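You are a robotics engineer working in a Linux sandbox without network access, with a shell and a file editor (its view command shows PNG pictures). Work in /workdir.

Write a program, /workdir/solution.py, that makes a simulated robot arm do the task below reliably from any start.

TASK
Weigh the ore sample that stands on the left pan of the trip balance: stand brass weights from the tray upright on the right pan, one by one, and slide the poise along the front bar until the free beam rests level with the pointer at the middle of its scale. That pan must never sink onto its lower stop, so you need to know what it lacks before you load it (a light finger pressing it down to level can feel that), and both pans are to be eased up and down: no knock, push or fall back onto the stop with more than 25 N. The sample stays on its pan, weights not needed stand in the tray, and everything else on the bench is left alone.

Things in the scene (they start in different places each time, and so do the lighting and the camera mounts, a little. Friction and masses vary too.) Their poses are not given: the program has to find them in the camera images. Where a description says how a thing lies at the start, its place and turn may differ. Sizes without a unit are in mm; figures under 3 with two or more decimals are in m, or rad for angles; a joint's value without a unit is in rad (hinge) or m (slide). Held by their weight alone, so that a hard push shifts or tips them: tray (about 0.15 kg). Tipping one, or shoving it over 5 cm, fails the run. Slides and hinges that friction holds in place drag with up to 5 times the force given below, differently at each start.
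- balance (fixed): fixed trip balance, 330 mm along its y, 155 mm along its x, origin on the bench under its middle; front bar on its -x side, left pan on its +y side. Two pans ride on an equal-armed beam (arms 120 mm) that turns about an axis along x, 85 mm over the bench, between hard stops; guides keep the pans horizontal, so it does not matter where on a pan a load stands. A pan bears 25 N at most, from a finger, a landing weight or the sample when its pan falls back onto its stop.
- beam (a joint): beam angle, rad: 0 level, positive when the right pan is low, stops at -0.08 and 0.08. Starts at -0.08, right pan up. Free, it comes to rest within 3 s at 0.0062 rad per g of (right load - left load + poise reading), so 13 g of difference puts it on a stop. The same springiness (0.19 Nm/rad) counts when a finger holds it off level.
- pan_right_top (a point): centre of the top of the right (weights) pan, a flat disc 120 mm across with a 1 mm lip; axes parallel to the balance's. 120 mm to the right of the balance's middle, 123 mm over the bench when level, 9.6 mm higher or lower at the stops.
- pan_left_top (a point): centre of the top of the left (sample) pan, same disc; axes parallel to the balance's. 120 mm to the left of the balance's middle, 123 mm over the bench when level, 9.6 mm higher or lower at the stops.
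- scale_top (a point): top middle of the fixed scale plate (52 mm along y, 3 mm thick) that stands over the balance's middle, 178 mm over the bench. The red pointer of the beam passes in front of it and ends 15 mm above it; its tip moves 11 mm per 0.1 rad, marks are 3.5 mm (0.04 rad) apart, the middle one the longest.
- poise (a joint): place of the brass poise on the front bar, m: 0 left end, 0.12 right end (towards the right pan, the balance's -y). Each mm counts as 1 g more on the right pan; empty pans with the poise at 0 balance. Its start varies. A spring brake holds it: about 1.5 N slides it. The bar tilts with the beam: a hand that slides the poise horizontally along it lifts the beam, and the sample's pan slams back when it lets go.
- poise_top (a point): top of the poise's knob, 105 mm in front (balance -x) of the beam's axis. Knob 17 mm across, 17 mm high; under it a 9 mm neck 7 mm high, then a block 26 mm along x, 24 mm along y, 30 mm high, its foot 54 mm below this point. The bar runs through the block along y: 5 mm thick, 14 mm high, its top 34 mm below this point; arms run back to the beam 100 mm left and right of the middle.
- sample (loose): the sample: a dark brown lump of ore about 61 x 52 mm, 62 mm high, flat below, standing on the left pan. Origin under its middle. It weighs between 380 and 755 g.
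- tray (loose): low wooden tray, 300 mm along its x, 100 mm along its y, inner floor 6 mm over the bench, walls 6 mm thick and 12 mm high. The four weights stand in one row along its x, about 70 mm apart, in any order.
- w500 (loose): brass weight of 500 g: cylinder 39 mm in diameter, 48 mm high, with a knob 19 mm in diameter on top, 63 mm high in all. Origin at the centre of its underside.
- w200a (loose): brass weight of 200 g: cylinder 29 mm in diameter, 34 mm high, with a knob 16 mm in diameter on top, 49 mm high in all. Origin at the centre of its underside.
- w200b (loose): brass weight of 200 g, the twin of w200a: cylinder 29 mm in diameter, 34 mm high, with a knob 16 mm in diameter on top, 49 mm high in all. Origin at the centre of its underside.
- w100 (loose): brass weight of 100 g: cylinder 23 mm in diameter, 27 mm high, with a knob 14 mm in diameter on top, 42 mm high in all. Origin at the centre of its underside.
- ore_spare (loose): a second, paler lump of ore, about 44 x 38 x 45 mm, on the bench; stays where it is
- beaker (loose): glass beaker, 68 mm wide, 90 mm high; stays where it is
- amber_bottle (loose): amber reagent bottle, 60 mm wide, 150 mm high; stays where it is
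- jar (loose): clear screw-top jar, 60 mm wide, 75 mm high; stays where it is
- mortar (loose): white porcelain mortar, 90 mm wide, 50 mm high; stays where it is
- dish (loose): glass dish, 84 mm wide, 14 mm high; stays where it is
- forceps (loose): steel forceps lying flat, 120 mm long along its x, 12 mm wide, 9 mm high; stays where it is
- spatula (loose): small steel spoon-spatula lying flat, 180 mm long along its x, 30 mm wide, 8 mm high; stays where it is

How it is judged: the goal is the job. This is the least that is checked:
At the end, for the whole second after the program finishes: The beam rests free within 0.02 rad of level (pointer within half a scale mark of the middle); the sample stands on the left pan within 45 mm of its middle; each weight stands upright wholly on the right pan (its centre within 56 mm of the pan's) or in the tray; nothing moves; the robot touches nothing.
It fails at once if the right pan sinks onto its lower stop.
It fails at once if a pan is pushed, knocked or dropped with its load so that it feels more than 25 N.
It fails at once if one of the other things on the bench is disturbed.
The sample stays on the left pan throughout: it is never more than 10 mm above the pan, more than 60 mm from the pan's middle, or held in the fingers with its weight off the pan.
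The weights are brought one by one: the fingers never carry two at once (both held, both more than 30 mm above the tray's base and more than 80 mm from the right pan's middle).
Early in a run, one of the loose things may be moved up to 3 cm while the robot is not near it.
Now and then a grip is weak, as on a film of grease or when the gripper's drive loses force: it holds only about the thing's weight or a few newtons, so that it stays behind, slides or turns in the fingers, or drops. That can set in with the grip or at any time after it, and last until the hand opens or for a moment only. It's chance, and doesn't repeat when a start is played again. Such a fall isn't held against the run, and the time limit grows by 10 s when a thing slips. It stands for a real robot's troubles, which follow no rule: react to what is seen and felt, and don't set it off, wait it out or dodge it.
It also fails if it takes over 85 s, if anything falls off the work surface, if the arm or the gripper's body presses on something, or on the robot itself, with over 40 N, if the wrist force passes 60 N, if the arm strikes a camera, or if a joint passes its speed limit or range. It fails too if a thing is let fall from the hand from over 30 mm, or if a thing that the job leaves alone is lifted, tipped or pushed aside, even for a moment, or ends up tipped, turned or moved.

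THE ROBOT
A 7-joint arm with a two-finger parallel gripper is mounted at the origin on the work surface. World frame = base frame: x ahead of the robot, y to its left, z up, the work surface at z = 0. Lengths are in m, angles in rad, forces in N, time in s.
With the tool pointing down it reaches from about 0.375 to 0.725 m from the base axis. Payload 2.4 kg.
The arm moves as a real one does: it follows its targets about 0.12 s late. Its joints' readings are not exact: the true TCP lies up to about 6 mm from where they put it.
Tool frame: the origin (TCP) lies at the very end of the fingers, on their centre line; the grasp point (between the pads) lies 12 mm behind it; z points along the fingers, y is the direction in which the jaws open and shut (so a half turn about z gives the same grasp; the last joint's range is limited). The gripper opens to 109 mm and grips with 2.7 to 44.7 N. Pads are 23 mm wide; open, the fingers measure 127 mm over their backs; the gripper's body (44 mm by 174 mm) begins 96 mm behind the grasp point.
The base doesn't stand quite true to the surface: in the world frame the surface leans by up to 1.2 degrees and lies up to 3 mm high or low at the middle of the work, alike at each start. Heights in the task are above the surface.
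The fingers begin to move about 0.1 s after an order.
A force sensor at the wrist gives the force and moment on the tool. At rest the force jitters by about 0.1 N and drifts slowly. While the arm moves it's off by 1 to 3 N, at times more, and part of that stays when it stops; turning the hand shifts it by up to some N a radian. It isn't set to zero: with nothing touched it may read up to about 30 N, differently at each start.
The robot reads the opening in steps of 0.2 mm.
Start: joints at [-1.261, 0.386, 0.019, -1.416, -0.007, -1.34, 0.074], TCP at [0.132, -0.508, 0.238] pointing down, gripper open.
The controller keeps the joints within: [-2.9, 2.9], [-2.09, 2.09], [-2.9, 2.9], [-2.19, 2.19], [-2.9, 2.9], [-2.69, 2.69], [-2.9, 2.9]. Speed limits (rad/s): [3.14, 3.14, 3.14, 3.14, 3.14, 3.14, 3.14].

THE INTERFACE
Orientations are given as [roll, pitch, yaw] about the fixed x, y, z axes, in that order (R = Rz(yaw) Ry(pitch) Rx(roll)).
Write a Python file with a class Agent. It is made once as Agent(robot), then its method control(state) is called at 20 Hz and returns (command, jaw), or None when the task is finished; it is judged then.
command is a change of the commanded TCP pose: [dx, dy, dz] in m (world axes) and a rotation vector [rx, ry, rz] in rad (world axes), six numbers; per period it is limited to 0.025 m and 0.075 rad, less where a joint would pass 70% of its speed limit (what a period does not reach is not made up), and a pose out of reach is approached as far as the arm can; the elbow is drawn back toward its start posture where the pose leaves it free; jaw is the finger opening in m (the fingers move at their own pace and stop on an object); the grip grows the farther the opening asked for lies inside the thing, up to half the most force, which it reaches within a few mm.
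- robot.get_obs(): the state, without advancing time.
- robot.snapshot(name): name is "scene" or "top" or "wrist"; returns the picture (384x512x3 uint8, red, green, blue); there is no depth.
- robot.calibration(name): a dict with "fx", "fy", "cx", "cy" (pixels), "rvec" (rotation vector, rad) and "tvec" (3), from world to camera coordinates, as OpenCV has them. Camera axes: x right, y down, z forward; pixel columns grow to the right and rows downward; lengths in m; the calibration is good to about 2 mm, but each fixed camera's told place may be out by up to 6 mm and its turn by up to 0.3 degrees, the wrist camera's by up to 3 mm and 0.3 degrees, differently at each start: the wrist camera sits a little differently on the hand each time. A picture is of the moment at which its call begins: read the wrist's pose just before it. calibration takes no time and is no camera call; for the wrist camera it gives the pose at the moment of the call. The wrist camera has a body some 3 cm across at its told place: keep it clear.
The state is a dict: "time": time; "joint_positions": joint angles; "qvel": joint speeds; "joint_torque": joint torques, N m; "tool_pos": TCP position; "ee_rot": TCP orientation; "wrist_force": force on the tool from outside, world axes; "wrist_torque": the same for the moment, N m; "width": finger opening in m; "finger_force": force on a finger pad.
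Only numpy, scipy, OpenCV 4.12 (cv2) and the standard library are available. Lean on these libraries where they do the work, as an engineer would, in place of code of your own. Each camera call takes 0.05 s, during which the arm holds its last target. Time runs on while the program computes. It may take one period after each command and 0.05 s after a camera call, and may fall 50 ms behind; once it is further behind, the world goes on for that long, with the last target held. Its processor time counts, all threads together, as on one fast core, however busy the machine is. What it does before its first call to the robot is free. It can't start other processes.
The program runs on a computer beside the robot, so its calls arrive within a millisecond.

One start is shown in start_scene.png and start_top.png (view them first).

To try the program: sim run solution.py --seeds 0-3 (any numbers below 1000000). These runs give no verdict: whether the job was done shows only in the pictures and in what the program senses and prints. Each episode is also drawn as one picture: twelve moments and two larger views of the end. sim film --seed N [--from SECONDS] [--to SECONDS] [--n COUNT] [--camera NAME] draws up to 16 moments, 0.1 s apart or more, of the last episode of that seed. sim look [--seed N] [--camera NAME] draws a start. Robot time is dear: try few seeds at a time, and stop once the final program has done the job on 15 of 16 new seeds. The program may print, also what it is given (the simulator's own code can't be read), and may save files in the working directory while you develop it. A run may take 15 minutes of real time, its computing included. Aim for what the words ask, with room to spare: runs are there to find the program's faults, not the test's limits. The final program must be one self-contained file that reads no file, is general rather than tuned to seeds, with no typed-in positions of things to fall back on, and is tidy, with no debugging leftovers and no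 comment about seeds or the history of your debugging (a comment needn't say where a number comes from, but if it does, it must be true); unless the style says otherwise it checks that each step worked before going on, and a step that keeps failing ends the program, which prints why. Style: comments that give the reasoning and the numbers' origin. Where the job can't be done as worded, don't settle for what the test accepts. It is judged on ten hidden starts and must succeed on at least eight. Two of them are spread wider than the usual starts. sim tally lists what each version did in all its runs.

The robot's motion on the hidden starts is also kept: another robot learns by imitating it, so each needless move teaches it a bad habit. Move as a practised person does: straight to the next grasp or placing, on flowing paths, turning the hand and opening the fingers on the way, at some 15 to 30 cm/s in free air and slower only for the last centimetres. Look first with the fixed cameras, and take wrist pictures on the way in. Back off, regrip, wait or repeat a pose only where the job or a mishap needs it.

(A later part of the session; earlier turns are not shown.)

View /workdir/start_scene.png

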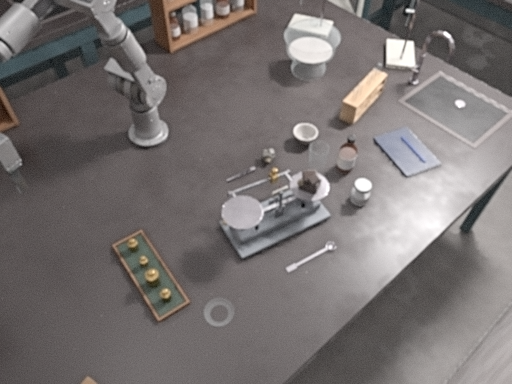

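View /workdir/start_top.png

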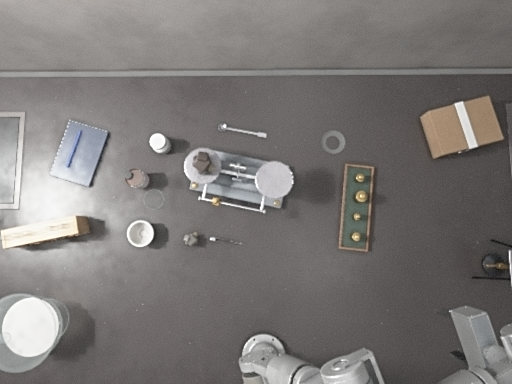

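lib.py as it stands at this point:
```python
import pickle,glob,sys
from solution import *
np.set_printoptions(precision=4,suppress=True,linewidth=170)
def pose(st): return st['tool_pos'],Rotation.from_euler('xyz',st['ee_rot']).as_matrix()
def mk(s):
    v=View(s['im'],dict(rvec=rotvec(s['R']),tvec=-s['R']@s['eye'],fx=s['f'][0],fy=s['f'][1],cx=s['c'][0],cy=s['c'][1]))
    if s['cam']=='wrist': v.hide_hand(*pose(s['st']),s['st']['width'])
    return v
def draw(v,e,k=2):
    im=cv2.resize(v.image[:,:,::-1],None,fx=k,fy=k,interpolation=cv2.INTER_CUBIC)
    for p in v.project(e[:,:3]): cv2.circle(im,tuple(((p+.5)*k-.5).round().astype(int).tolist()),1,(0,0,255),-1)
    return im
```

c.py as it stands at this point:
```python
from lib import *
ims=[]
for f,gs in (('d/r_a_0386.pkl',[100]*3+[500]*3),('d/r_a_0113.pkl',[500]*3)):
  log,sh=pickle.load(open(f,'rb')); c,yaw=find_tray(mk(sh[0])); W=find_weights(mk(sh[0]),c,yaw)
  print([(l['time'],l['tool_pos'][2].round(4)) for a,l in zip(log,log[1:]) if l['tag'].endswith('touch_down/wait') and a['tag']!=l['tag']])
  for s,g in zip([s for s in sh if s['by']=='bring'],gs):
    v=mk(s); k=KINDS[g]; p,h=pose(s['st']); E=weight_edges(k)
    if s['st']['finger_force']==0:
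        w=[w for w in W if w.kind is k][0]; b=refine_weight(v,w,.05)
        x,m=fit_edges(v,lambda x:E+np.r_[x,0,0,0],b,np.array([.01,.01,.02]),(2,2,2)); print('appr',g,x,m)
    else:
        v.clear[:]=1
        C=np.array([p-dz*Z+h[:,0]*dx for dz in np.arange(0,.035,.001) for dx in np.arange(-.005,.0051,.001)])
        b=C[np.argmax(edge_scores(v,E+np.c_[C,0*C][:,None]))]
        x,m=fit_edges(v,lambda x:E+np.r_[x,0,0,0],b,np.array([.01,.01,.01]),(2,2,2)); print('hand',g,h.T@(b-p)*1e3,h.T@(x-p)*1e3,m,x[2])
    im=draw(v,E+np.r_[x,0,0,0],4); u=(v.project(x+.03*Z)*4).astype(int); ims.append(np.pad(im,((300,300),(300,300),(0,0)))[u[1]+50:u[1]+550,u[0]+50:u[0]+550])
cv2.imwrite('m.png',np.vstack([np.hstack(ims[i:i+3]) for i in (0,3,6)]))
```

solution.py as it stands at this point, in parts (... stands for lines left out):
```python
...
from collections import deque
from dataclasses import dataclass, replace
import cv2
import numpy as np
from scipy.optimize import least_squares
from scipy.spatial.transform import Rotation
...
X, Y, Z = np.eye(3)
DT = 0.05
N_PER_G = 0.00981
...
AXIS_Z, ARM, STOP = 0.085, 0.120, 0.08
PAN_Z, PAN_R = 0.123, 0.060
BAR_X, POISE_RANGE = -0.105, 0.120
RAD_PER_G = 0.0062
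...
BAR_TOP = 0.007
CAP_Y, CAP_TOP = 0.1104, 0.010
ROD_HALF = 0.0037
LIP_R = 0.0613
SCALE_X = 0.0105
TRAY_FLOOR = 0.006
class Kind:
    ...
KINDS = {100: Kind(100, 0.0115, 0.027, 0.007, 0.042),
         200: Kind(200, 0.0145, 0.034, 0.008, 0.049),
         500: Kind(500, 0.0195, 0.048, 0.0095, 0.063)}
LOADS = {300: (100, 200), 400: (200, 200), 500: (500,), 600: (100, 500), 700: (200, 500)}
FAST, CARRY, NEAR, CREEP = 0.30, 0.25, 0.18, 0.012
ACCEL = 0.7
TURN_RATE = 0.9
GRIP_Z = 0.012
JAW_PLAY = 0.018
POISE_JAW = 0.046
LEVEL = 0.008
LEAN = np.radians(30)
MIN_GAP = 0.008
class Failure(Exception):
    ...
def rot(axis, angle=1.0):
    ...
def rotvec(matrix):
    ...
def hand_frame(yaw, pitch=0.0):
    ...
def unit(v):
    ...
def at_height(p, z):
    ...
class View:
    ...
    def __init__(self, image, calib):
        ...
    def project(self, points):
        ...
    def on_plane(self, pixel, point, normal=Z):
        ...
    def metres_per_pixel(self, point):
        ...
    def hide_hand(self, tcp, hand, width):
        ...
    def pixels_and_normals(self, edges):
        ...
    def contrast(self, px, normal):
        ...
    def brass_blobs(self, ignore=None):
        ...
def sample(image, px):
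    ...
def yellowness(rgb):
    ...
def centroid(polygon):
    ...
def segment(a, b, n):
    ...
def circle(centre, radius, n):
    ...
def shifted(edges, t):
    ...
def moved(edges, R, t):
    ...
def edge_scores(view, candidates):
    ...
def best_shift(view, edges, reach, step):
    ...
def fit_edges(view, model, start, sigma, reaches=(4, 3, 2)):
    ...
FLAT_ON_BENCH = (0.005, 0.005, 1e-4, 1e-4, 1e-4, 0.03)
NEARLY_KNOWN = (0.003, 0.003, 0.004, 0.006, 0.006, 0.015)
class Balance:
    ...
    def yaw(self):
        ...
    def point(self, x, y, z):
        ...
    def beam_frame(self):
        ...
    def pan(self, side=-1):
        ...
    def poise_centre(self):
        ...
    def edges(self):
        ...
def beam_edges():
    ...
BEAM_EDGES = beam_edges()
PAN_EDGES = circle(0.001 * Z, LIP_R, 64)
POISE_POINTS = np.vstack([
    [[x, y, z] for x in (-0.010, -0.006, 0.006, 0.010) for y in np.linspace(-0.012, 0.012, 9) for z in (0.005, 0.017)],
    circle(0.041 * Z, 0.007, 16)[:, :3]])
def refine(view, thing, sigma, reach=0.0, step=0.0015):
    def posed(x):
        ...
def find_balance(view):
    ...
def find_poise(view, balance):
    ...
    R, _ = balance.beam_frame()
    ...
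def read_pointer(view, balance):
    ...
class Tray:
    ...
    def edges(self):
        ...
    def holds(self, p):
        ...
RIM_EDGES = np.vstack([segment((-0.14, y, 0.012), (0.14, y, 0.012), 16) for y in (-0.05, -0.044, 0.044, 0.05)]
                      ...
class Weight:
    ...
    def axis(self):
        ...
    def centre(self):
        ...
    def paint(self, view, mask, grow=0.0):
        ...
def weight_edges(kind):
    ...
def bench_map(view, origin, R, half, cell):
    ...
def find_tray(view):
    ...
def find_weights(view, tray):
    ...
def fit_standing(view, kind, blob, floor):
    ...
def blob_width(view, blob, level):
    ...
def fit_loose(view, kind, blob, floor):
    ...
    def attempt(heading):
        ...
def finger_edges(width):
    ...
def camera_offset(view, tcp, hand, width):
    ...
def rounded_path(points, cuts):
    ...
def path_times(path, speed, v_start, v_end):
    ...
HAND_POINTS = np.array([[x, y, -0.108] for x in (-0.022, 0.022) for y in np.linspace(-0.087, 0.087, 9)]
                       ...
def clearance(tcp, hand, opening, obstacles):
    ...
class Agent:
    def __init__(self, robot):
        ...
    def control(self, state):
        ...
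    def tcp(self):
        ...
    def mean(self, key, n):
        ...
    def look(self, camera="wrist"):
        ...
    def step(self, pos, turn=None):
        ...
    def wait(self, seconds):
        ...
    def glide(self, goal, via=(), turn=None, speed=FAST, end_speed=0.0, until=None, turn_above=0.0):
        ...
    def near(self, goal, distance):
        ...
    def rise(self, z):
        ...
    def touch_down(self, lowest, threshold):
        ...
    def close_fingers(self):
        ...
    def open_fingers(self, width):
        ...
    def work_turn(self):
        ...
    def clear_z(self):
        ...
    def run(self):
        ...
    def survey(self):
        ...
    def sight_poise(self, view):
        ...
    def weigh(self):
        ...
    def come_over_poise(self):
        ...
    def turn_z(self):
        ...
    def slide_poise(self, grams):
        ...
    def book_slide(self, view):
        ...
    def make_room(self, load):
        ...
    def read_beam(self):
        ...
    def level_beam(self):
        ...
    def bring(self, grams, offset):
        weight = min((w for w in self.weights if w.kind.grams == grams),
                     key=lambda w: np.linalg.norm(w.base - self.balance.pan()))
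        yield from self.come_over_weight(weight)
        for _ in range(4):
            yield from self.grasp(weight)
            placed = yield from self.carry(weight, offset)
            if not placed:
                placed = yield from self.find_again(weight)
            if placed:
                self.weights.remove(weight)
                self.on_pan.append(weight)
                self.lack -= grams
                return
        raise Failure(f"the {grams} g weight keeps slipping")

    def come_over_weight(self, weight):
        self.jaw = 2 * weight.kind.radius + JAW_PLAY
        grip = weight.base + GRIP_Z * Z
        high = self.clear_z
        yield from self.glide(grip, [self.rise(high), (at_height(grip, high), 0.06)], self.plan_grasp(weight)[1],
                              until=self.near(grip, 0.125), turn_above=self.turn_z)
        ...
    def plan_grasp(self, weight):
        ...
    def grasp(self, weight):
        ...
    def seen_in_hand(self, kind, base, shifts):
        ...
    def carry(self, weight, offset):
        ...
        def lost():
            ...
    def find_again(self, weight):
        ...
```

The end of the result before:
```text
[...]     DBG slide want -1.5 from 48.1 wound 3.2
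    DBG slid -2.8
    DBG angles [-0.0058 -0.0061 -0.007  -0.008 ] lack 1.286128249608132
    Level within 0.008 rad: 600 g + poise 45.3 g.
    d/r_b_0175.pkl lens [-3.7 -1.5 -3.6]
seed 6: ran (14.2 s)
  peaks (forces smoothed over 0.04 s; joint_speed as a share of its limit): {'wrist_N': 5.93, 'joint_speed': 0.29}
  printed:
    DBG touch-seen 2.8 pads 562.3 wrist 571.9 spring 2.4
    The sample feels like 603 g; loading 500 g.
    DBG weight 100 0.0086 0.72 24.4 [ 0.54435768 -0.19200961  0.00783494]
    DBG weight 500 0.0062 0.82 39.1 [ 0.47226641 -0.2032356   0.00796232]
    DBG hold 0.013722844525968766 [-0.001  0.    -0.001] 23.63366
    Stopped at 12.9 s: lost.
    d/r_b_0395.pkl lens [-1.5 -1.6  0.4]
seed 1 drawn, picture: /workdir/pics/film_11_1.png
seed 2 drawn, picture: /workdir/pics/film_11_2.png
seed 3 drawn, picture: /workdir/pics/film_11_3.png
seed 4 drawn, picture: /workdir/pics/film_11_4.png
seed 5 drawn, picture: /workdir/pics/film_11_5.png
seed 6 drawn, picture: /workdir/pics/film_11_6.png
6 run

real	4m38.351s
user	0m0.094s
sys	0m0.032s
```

```bash
cd /workdir; cat > c.py <<'E'
from lib import *
ims=[]
for f in ('d/r_b_0874.pkl','d/r_b_0395.pkl'):
  log,sh=pickle.load(open(f,'rb'))
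  L=[l for l in log if 'carry' in l['tag']]; i=log.index(L[0]) if 0 else [k for k,l in enumerate(log) if 'carry' in l['tag']][0]
  for l in log[i-3:i+len(L)+3]: print('%.2f'%l['time'],l['tool_pos'],l['wrist_force']-log[i-9]['wrist_force'],round(l['finger_force'],2),l['width'])
  S=[s for s in sh if s['by']=='find_again']; ims+=[s['im'][:,:,::-1] for s in (S[0],S[-3],S[-2],S[-1])]
cv2.imwrite('m.png',np.vstack([np.hstack(ims[i:i+4]) for i in (0,4)]))
E
python3 c.py
```

View /workdir/m.png

```text
8.32 [ 0.4392 -0.2886  0.0257] [0.2037 0.0735 0.156 ] 0.0 0.03198
8.38 [ 0.4392 -0.2884  0.0256] [ 0.2887 -0.0148 -0.1139] 0.0 0.02501
8.43 [ 0.4392 -0.2883  0.0255] [-0.1333 -0.3434  0.7889] 22.35 0.02214
8.47 [ 0.4392 -0.2883  0.0255] [ 0.211  -0.3018  1.1876] 22.35 0.02214
8.57 [ 0.4392 -0.2883  0.0255] [ 0.0422 -0.5927  1.4984] 22.35 0.02214
8.62 [ 0.4393 -0.2882  0.0255] [ 0.1292 -0.5509  0.8102] 9.96 0.02255
8.68 [ 0.4393 -0.288   0.0255] [ 0.6453 -1.2139 -0.5949] 8.61 0.02255
8.72 [ 0.4377 -0.2867  0.0266] [ 0.2025  0.2727 -1.794 ] 8.46 0.02255
8.78 [ 0.4361 -0.2857  0.0304] [-0.3951  0.6416 -1.3557] 8.44 0.022345
8.82 [ 0.4367 -0.2859  0.0365] [ 0.3147  0.3298 -1.0282] 0.06 0.01927
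8.88 [ 0.4376 -0.2863  0.0445] [ 0.2136 -0.2857 -1.3338] 8.37 0.013325
8.93 [ 0.4387 -0.2869  0.0538] [ 1.0706  0.4611 -0.4319] 0.0 0.00902
8.97 [ 0.439  -0.2869  0.0648] [ 1.4392 -0.0478 -0.4935] 0.0 0.003075
9.03 [ 0.4392 -0.2871  0.0767] [ 0.0774  0.1208 -0.485 ] 0.0 0.0010249999999999999
9.07 [ 0.4393 -0.2872  0.0892] [ 0.0384 -0.3921  0.6704] 0.0 0.00041
8.70 [ 0.4717 -0.2047  0.0219] [ 0.1063 -0.3003  0.9784] 0.0 0.04797
8.75 [ 0.4717 -0.2045  0.0217] [-0.1505 -0.3297  0.9126] 0.0 0.041
8.80 [ 0.4716 -0.2044  0.0217] [-0.5248  0.1119  2.0675] 22.35 0.03854
8.85 [ 0.4716 -0.2044  0.0217] [-0.4945 -0.2879  2.8164] 22.35 0.03854
8.95 [ 0.4716 -0.2044  0.0217] [-0.3934 -0.2846  3.1376] 22.35 0.03854
9.00 [ 0.4716 -0.2044  0.0217] [-0.0761 -0.6842  2.5911] 22.34 0.03854
9.05 [ 0.4716 -0.2044  0.0217] [-0.1734 -1.3598  1.1788] 22.34 0.03854
9.10 [ 0.4704 -0.2034  0.0225] [ 0.3755 -0.1477 -4.4359] 22.35 0.03854
9.15 [ 0.4682 -0.2024  0.0257] [-0.7275  0.0061 -4.1289] 22.35 0.03854
9.20 [ 0.4677 -0.2021  0.0314] [-0.8689 -0.7289 -3.5213] 22.35 0.03854
9.25 [ 0.4688 -0.2022  0.0391] [-0.6089 -1.1212 -4.3491] 22.35 0.03854
9.30 [ 0.4697 -0.2023  0.0483] [ 0.7037 -0.3692 -3.7051] 22.34 0.038335
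9.35 [ 0.4702 -0.2024  0.0589] [ 0.8835  0.2392 -0.7971] 0.0 0.032185
9.40 [ 0.4708 -0.2027  0.0711] [ 0.9595 -0.4875  0.0876] 0.0 0.017425
9.45 [ 0.4715 -0.203   0.0833] [-0.0848  0.3288  0.3101] 0.0 0.0063549999999999995
9.50 [ 0.4721 -0.2032  0.0956] [-0.1791 -0.5942 -0.2142] 0.0 0.002255
9.55 [ 0.4723 -0.2032  0.108 ] [-0.3926  0.1948  0.0363] 0.0 0.00082
```

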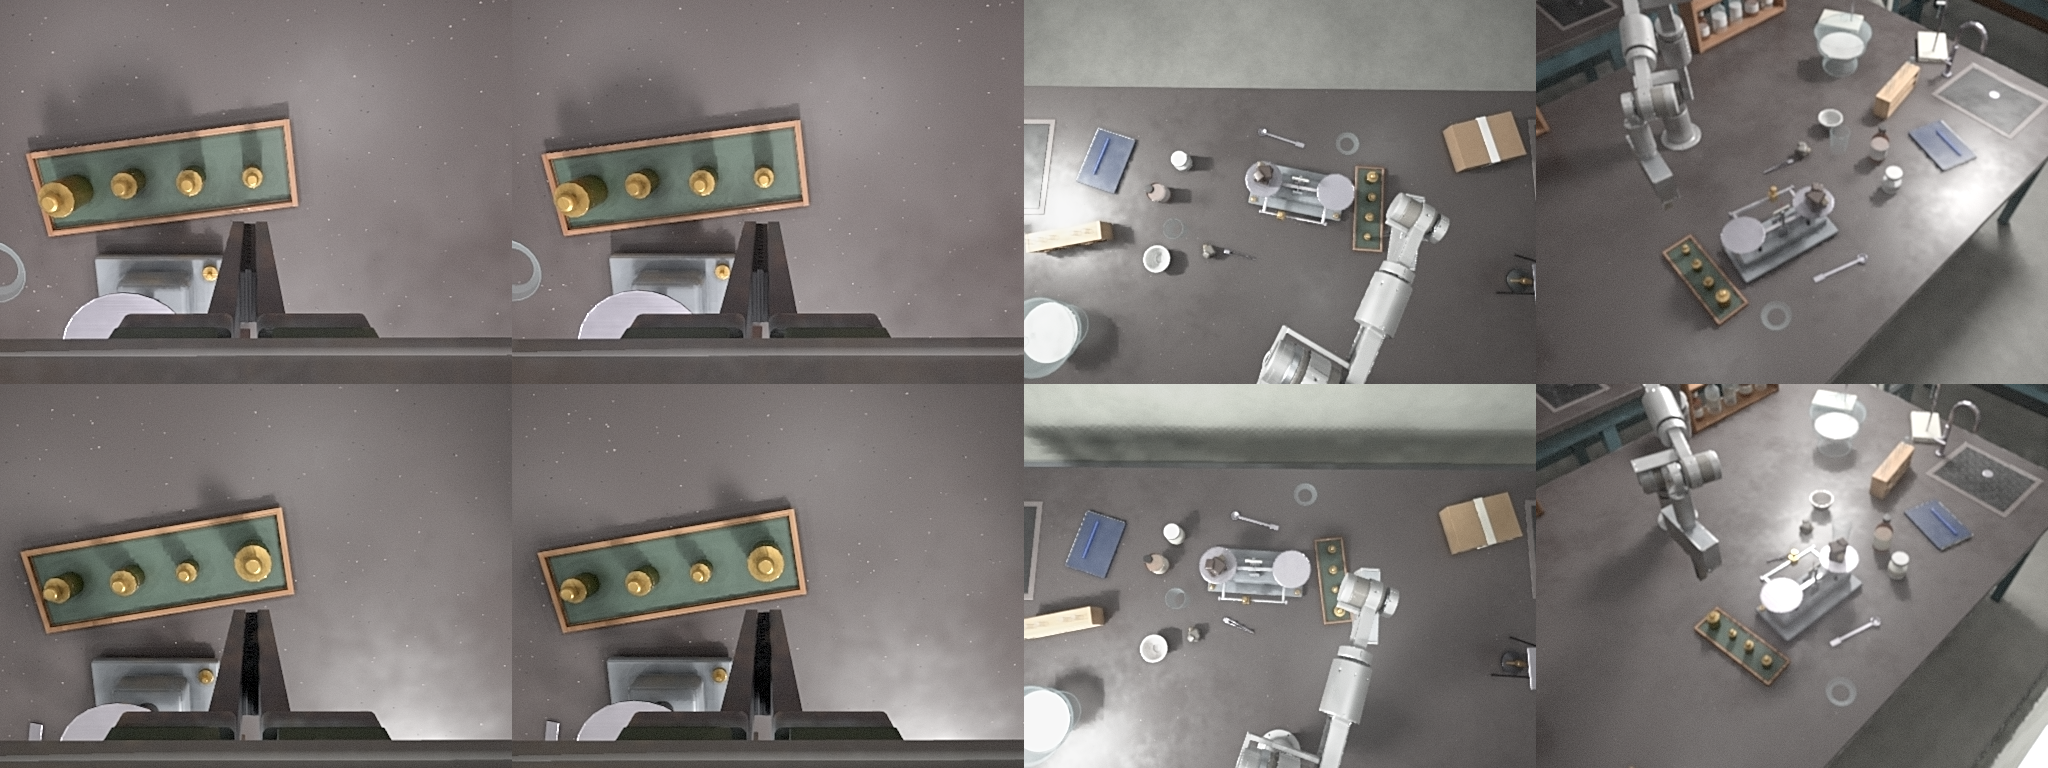

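```bash
cd /workdir; cat > c.py <<'E'
from lib import *
ims=[]
for f in sorted(glob.glob('d/r_b_*.pkl')):
  log,sh=pickle.load(open(f,'rb')); T=find_tray(mk(sh[0]))
  for s in sh:
    if s['by']=='come_over_weight':
        v=mk(s); r=[]
        for z in (0,.005,.01):
            t=refine(v,Tray(at_height(T.origin,z),T.R),(0.004, 0.004, 0.006, 0.005, 0.008, 0.03), reach=0.042, step=0.003); r.append(round(t.origin[2]*1e3,1))
            if z==0: t0=t
        print(f,T.origin,t.origin,rotvec(t.R)-rotvec(T.R),r,s['bal']['origin'],rotvec(s['bal']['R']))
        if '0028' in f: ims.append(draw(v,t0.edges()))
cv2.imwrite('m.png',np.hstack(ims))
log,sh=pickle.load(open('d/r_b_0175.pkl','rb'))
L=[l for l in log if l['time']>24 and ('slide' in l['tag']) and 'glide' not in l['tag']]
for l in L: print('%.2f'%l['time'],l['tag'][-12:],(l['tool_pos']-L[0]['tool_pos'])*1e3,(l['cmd']-L[0]['tool_pos'])*1e3,l['wrist_force']-L[0]['wrist_force'],round(l['finger_force'],1))
E
python3 c.py
```

View /workdir/m.png

```text
d/r_b_0028.pkl [ 0.3997 -0.3206  0.    ] [ 0.3947 -0.3208  0.006 ] [-0.001   0.0027 -0.033 ] [np.float64(-1.0), np.float64(6.1), np.float64(6.0)] [ 0.6391 -0.0536  0.0002] [-0.0016  0.0038 -0.1927]
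d/r_b_0028.pkl [ 0.3997 -0.3206  0.    ] [ 0.3916 -0.3219  0.007 ] [-0.0012 -0.0069 -0.0352] [np.float64(4.0), np.float64(3.6), np.float64(7.0)] [ 0.6391 -0.0536  0.0002] [-0.0016  0.0038 -0.1927]
d/r_b_0113.pkl [ 0.4132 -0.2832  0.    ] [ 0.4191 -0.2961  0.0055] [-0.0003  0.0052 -0.0229] [np.float64(5.4), np.float64(5.4), np.float64(5.5)] [ 0.685   0.0094 -0.0013] [-0.      0.0072  0.188 ]
d/r_b_0175.pkl [ 0.5566 -0.176   0.    ] [ 0.5611 -0.1829  0.0013] [-0.0001 -0.0008  0.0013] [np.float64(2.1), np.float64(2.3), np.float64(1.3)] [ 0.6387  0.116  -0.0016] [ 0.0004  0.0034 -0.1056]
d/r_b_0175.pkl [ 0.5566 -0.176   0.    ] [ 0.5563 -0.1824  0.0092] [-0.0908  0.0052 -0.0223] [np.float64(2.1), np.float64(2.1), np.float64(9.2)] [ 0.6387  0.116  -0.0016] [ 0.0004  0.0034 -0.1056]
d/r_b_0352.pkl [ 0.4741 -0.3794  0.    ] [ 0.4741 -0.377   0.0046] [-0.0005  0.0012 -0.0155] [np.float64(4.4), np.float64(4.5), np.float64(4.6)] [ 0.6322 -0.0431  0.    ] [-0.0012  0.0075  0.0247]
d/r_b_0395.pkl [ 0.5765 -0.188   0.    ] [ 0.5796 -0.1898  0.0018] [-0.0001  0.0031 -0.0114] [np.float64(1.8), np.float64(1.9), np.float64(1.8)] [ 0.6071  0.0836 -0.0011] [-0.0003  0.007  -0.0661]
d/r_b_0874.pkl [ 0.5352 -0.2879 -0.    ] [ 0.5406 -0.2977  0.0051] [-0.0006  0.0111 -0.0188] [np.float64(4.9), np.float64(5.0), np.float64(5.1)] [ 0.6005 -0.0442  0.0005] [-0.0011  0.0055 -0.1928]
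26.05 e_poise/wait [0. 0. 0.] [ 0.0864  0.2978 -7.4215] [0. 0. 0.] 0.0
26.10 e_poise/wait [-0.0729 -0.0856 -2.8037] [ 0.0864  0.2978 -7.4215] [ 0.2065  0.2788 -0.126 ] 0.0
26.15 e_poise/wait [-0.1392 -0.1605 -4.3855] [ 0.0864  0.2978 -7.4215] [-0.1289  0.4998 -0.0949] 0.0
26.20 e_poise/wait [-0.1146 -0.2067 -5.1019] [ 0.0864  0.2978 -7.4215] [ 0.5137  0.4896 -0.0618] 0.0
26.25 fingers/wait [-0.0935 -0.2316 -5.4152] [ 0.0864  0.2978 -7.4215] [0.2583 0.2417 0.2353] 0.0
26.30 fingers/wait [-0.112  -0.2611 -5.5894] [ 0.0864  0.2978 -7.4215] [ 0.4191  0.401  -0.0857] 0.0
26.35 fingers/wait [-0.1551 -0.27   -5.713 ] [ 0.0864  0.2978 -7.4215] [ 0.294   0.4328 -0.1172] 0.0
26.40 fingers/wait [-0.2066 -0.276  -5.8109] [ 0.0864  0.2978 -7.4215] [0.372  0.2129 0.119 ] 0.0
26.45 lose_fingers [-0.2687 -0.3121 -5.892 ] [ 0.0864  0.2978 -7.4215] [ 0.5836  0.1274 -0.2827] 0.0
26.50 lose_fingers [-0.3192 -0.3161 -5.9638] [ 0.0864  0.2978 -7.4215] [0.819  0.4454 0.0099] 0.0
26.55 lose_fingers [-0.3438 -0.3341 -5.9996] [ 0.0864  0.2978 -7.4215] [0.8622 0.3012 0.3257] 22.3
26.60 /slide_poise [-0.3456 -0.3163 -6.0143] [ 0.1306  0.6954 -7.4211] [0.59   0.2525 0.5457] 22.3
26.65 /slide_poise [-0.3382 -0.3278 -6.0062] [ 0.1748  1.0929 -7.4208] [0.6642 0.1238 0.7534] 22.3
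26.70 /slide_poise [-0.3557 -0.3309 -6.0273] [ 0.2191  1.4905 -7.4156] [0.8015 0.2826 1.5471] 22.3
26.75 /slide_poise [-0.3583 -0.3023 -6.0546] [ 0.2633  1.888  -7.3812] [ 0.7647 -0.0621  2.2107] 22.3
26.80 /slide_poise [-0.3592 -0.2917 -6.0971] [ 0.3075  2.2856 -7.3256] [ 0.9013 -0.2817  2.602 ] 22.3
26.85 /slide_poise [-0.3611 -0.2856 -6.1185] [ 0.3517  2.6831 -7.2477] [ 1.1994 -0.1934  3.3321] 22.3
26.90 /slide_poise [-0.369  -0.2861 -6.1372] [ 0.3959  3.0807 -7.1545] [ 1.0706 -0.221   3.3638] 22.3
26.95 /slide_poise [-0.3536 -0.2653 -6.1242] [ 0.4401  3.4782 -7.0612] [ 0.8563 -0.2973  3.337 ] 22.3
27.00 /slide_poise [-0.3555 -0.2538 -6.1391] [ 0.4843  3.8758 -6.9777] [ 1.1168 -1.58    2.8759] 22.3
27.05 /slide_poise [-0.3587 -0.2408 -6.1347] [ 0.5321  4.2733 -6.9199] [ 1.0761 -1.6112  2.0483] 22.3
27.10 /slide_poise [-0.3517 -0.2476 -6.1052] [ 0.5763  4.6709 -6.8813] [ 0.4947 -1.9679  1.9149] 22.3
27.15 /slide_poise [-0.3581 -0.2578 -6.0968] [ 0.6205  5.0684 -6.8571] [ 0.712  -1.4547  1.328 ] 22.3
27.20 /slide_poise [-0.3377 -0.2452 -6.0863] [ 0.6648  5.466  -6.8562] [ 0.2406 -1.7499  0.7515] 22.3
27.25 /slide_poise [-0.3471 -0.224  -6.0943] [ 0.709   5.8635 -6.8559] [-0.1643 -2.6235  0.2946] 22.3
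27.30 /slide_poise [-0.2748  0.4413 -6.0846] [ 0.5923  4.8143 -6.8567] [-0.0395 -2.1665  0.0318] 22.3
27.35 /slide_poise [-0.1603  1.583  -6.0855] [ 0.4756  3.7651 -6.8575] [ 0.5158 -1.9811 -0.1553] 22.3
27.40 /slide_poise [-0.086   2.3723 -6.0521] [ 0.359   2.7159 -6.8583] [ 1.109  -2.1163 -0.3205] 22.3
27.45 open_fingers [-0.0769  2.4582 -6.0564] [ 0.359   2.7159 -6.8583] [ 0.9692 -2.3667  0.3639] 22.3
27.50 open_fingers [-0.0636  2.6234 -6.0901] [ 0.359   2.7159 -6.8583] [ 0.7376 -2.306   0.5818] 22.3
27.55 open_fingers [-0.0626  2.6265 -6.0993] [ 0.359   2.7159 -6.8583] [ 0.1389 -2.3757  1.2835] 22.3
27.60 open_fingers [-0.4076  5.5555 -6.4257] [ 0.359   2.7159 -6.8583] [ 0.2483 -0.0559 -0.5236] 0.0
27.65 open_fingers [-0.9237  9.25   -6.695 ] [ 0.359   2.7159 -6.8583] [ 0.3255 -0.3059  0.1444] 0.0
```

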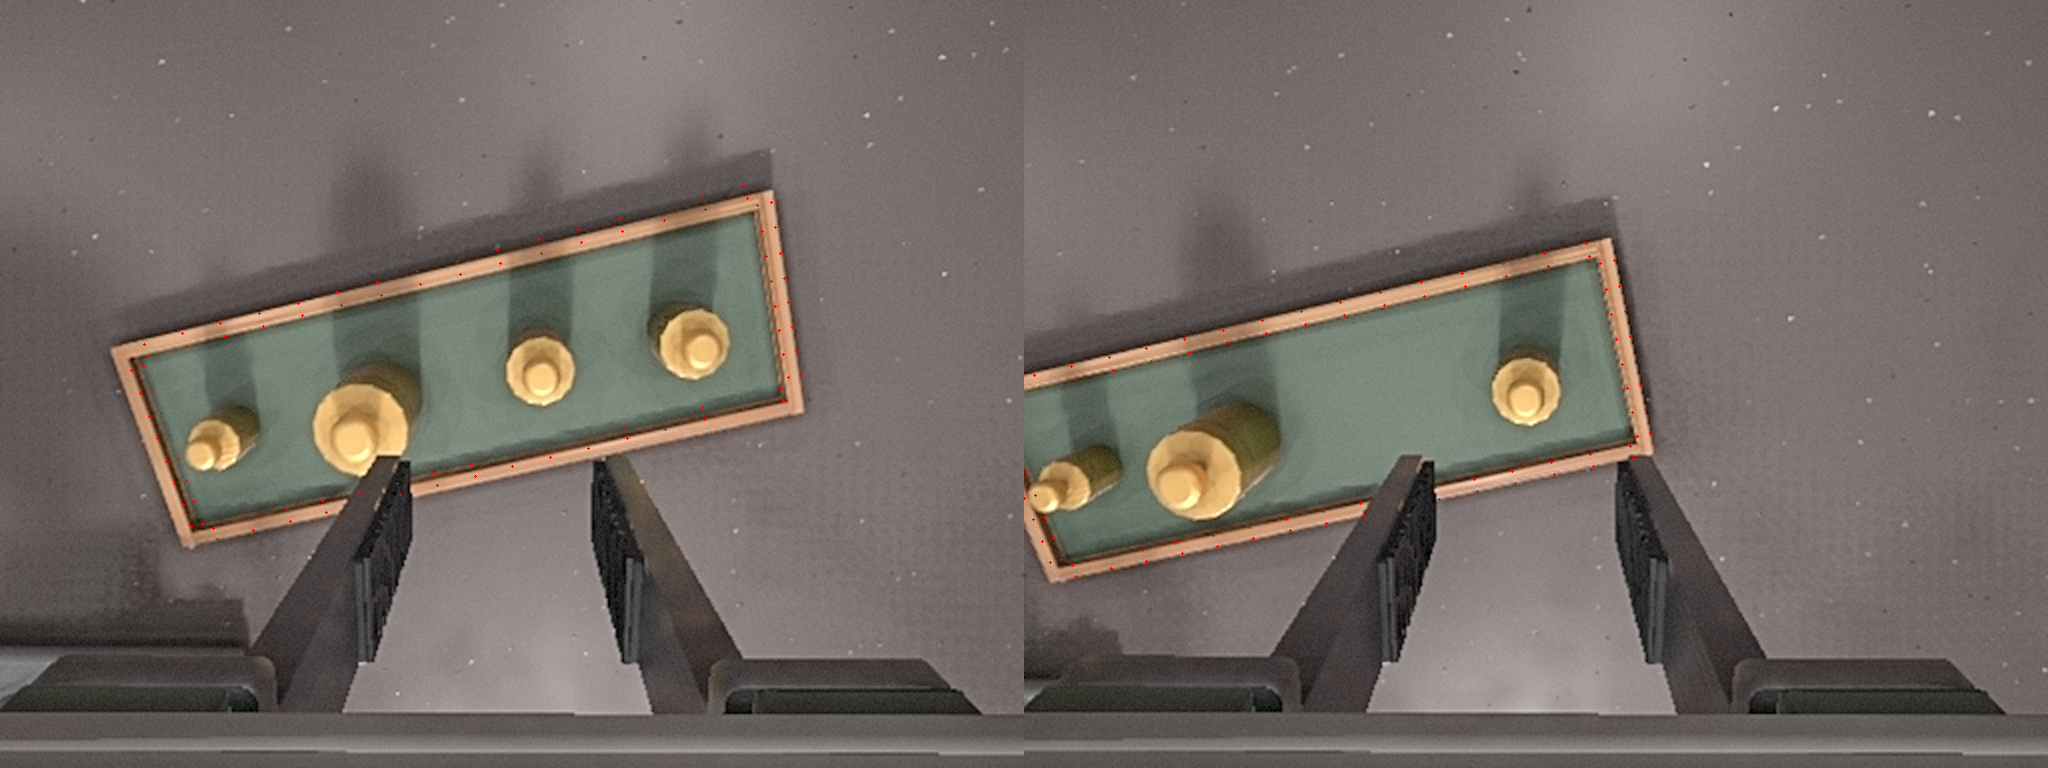

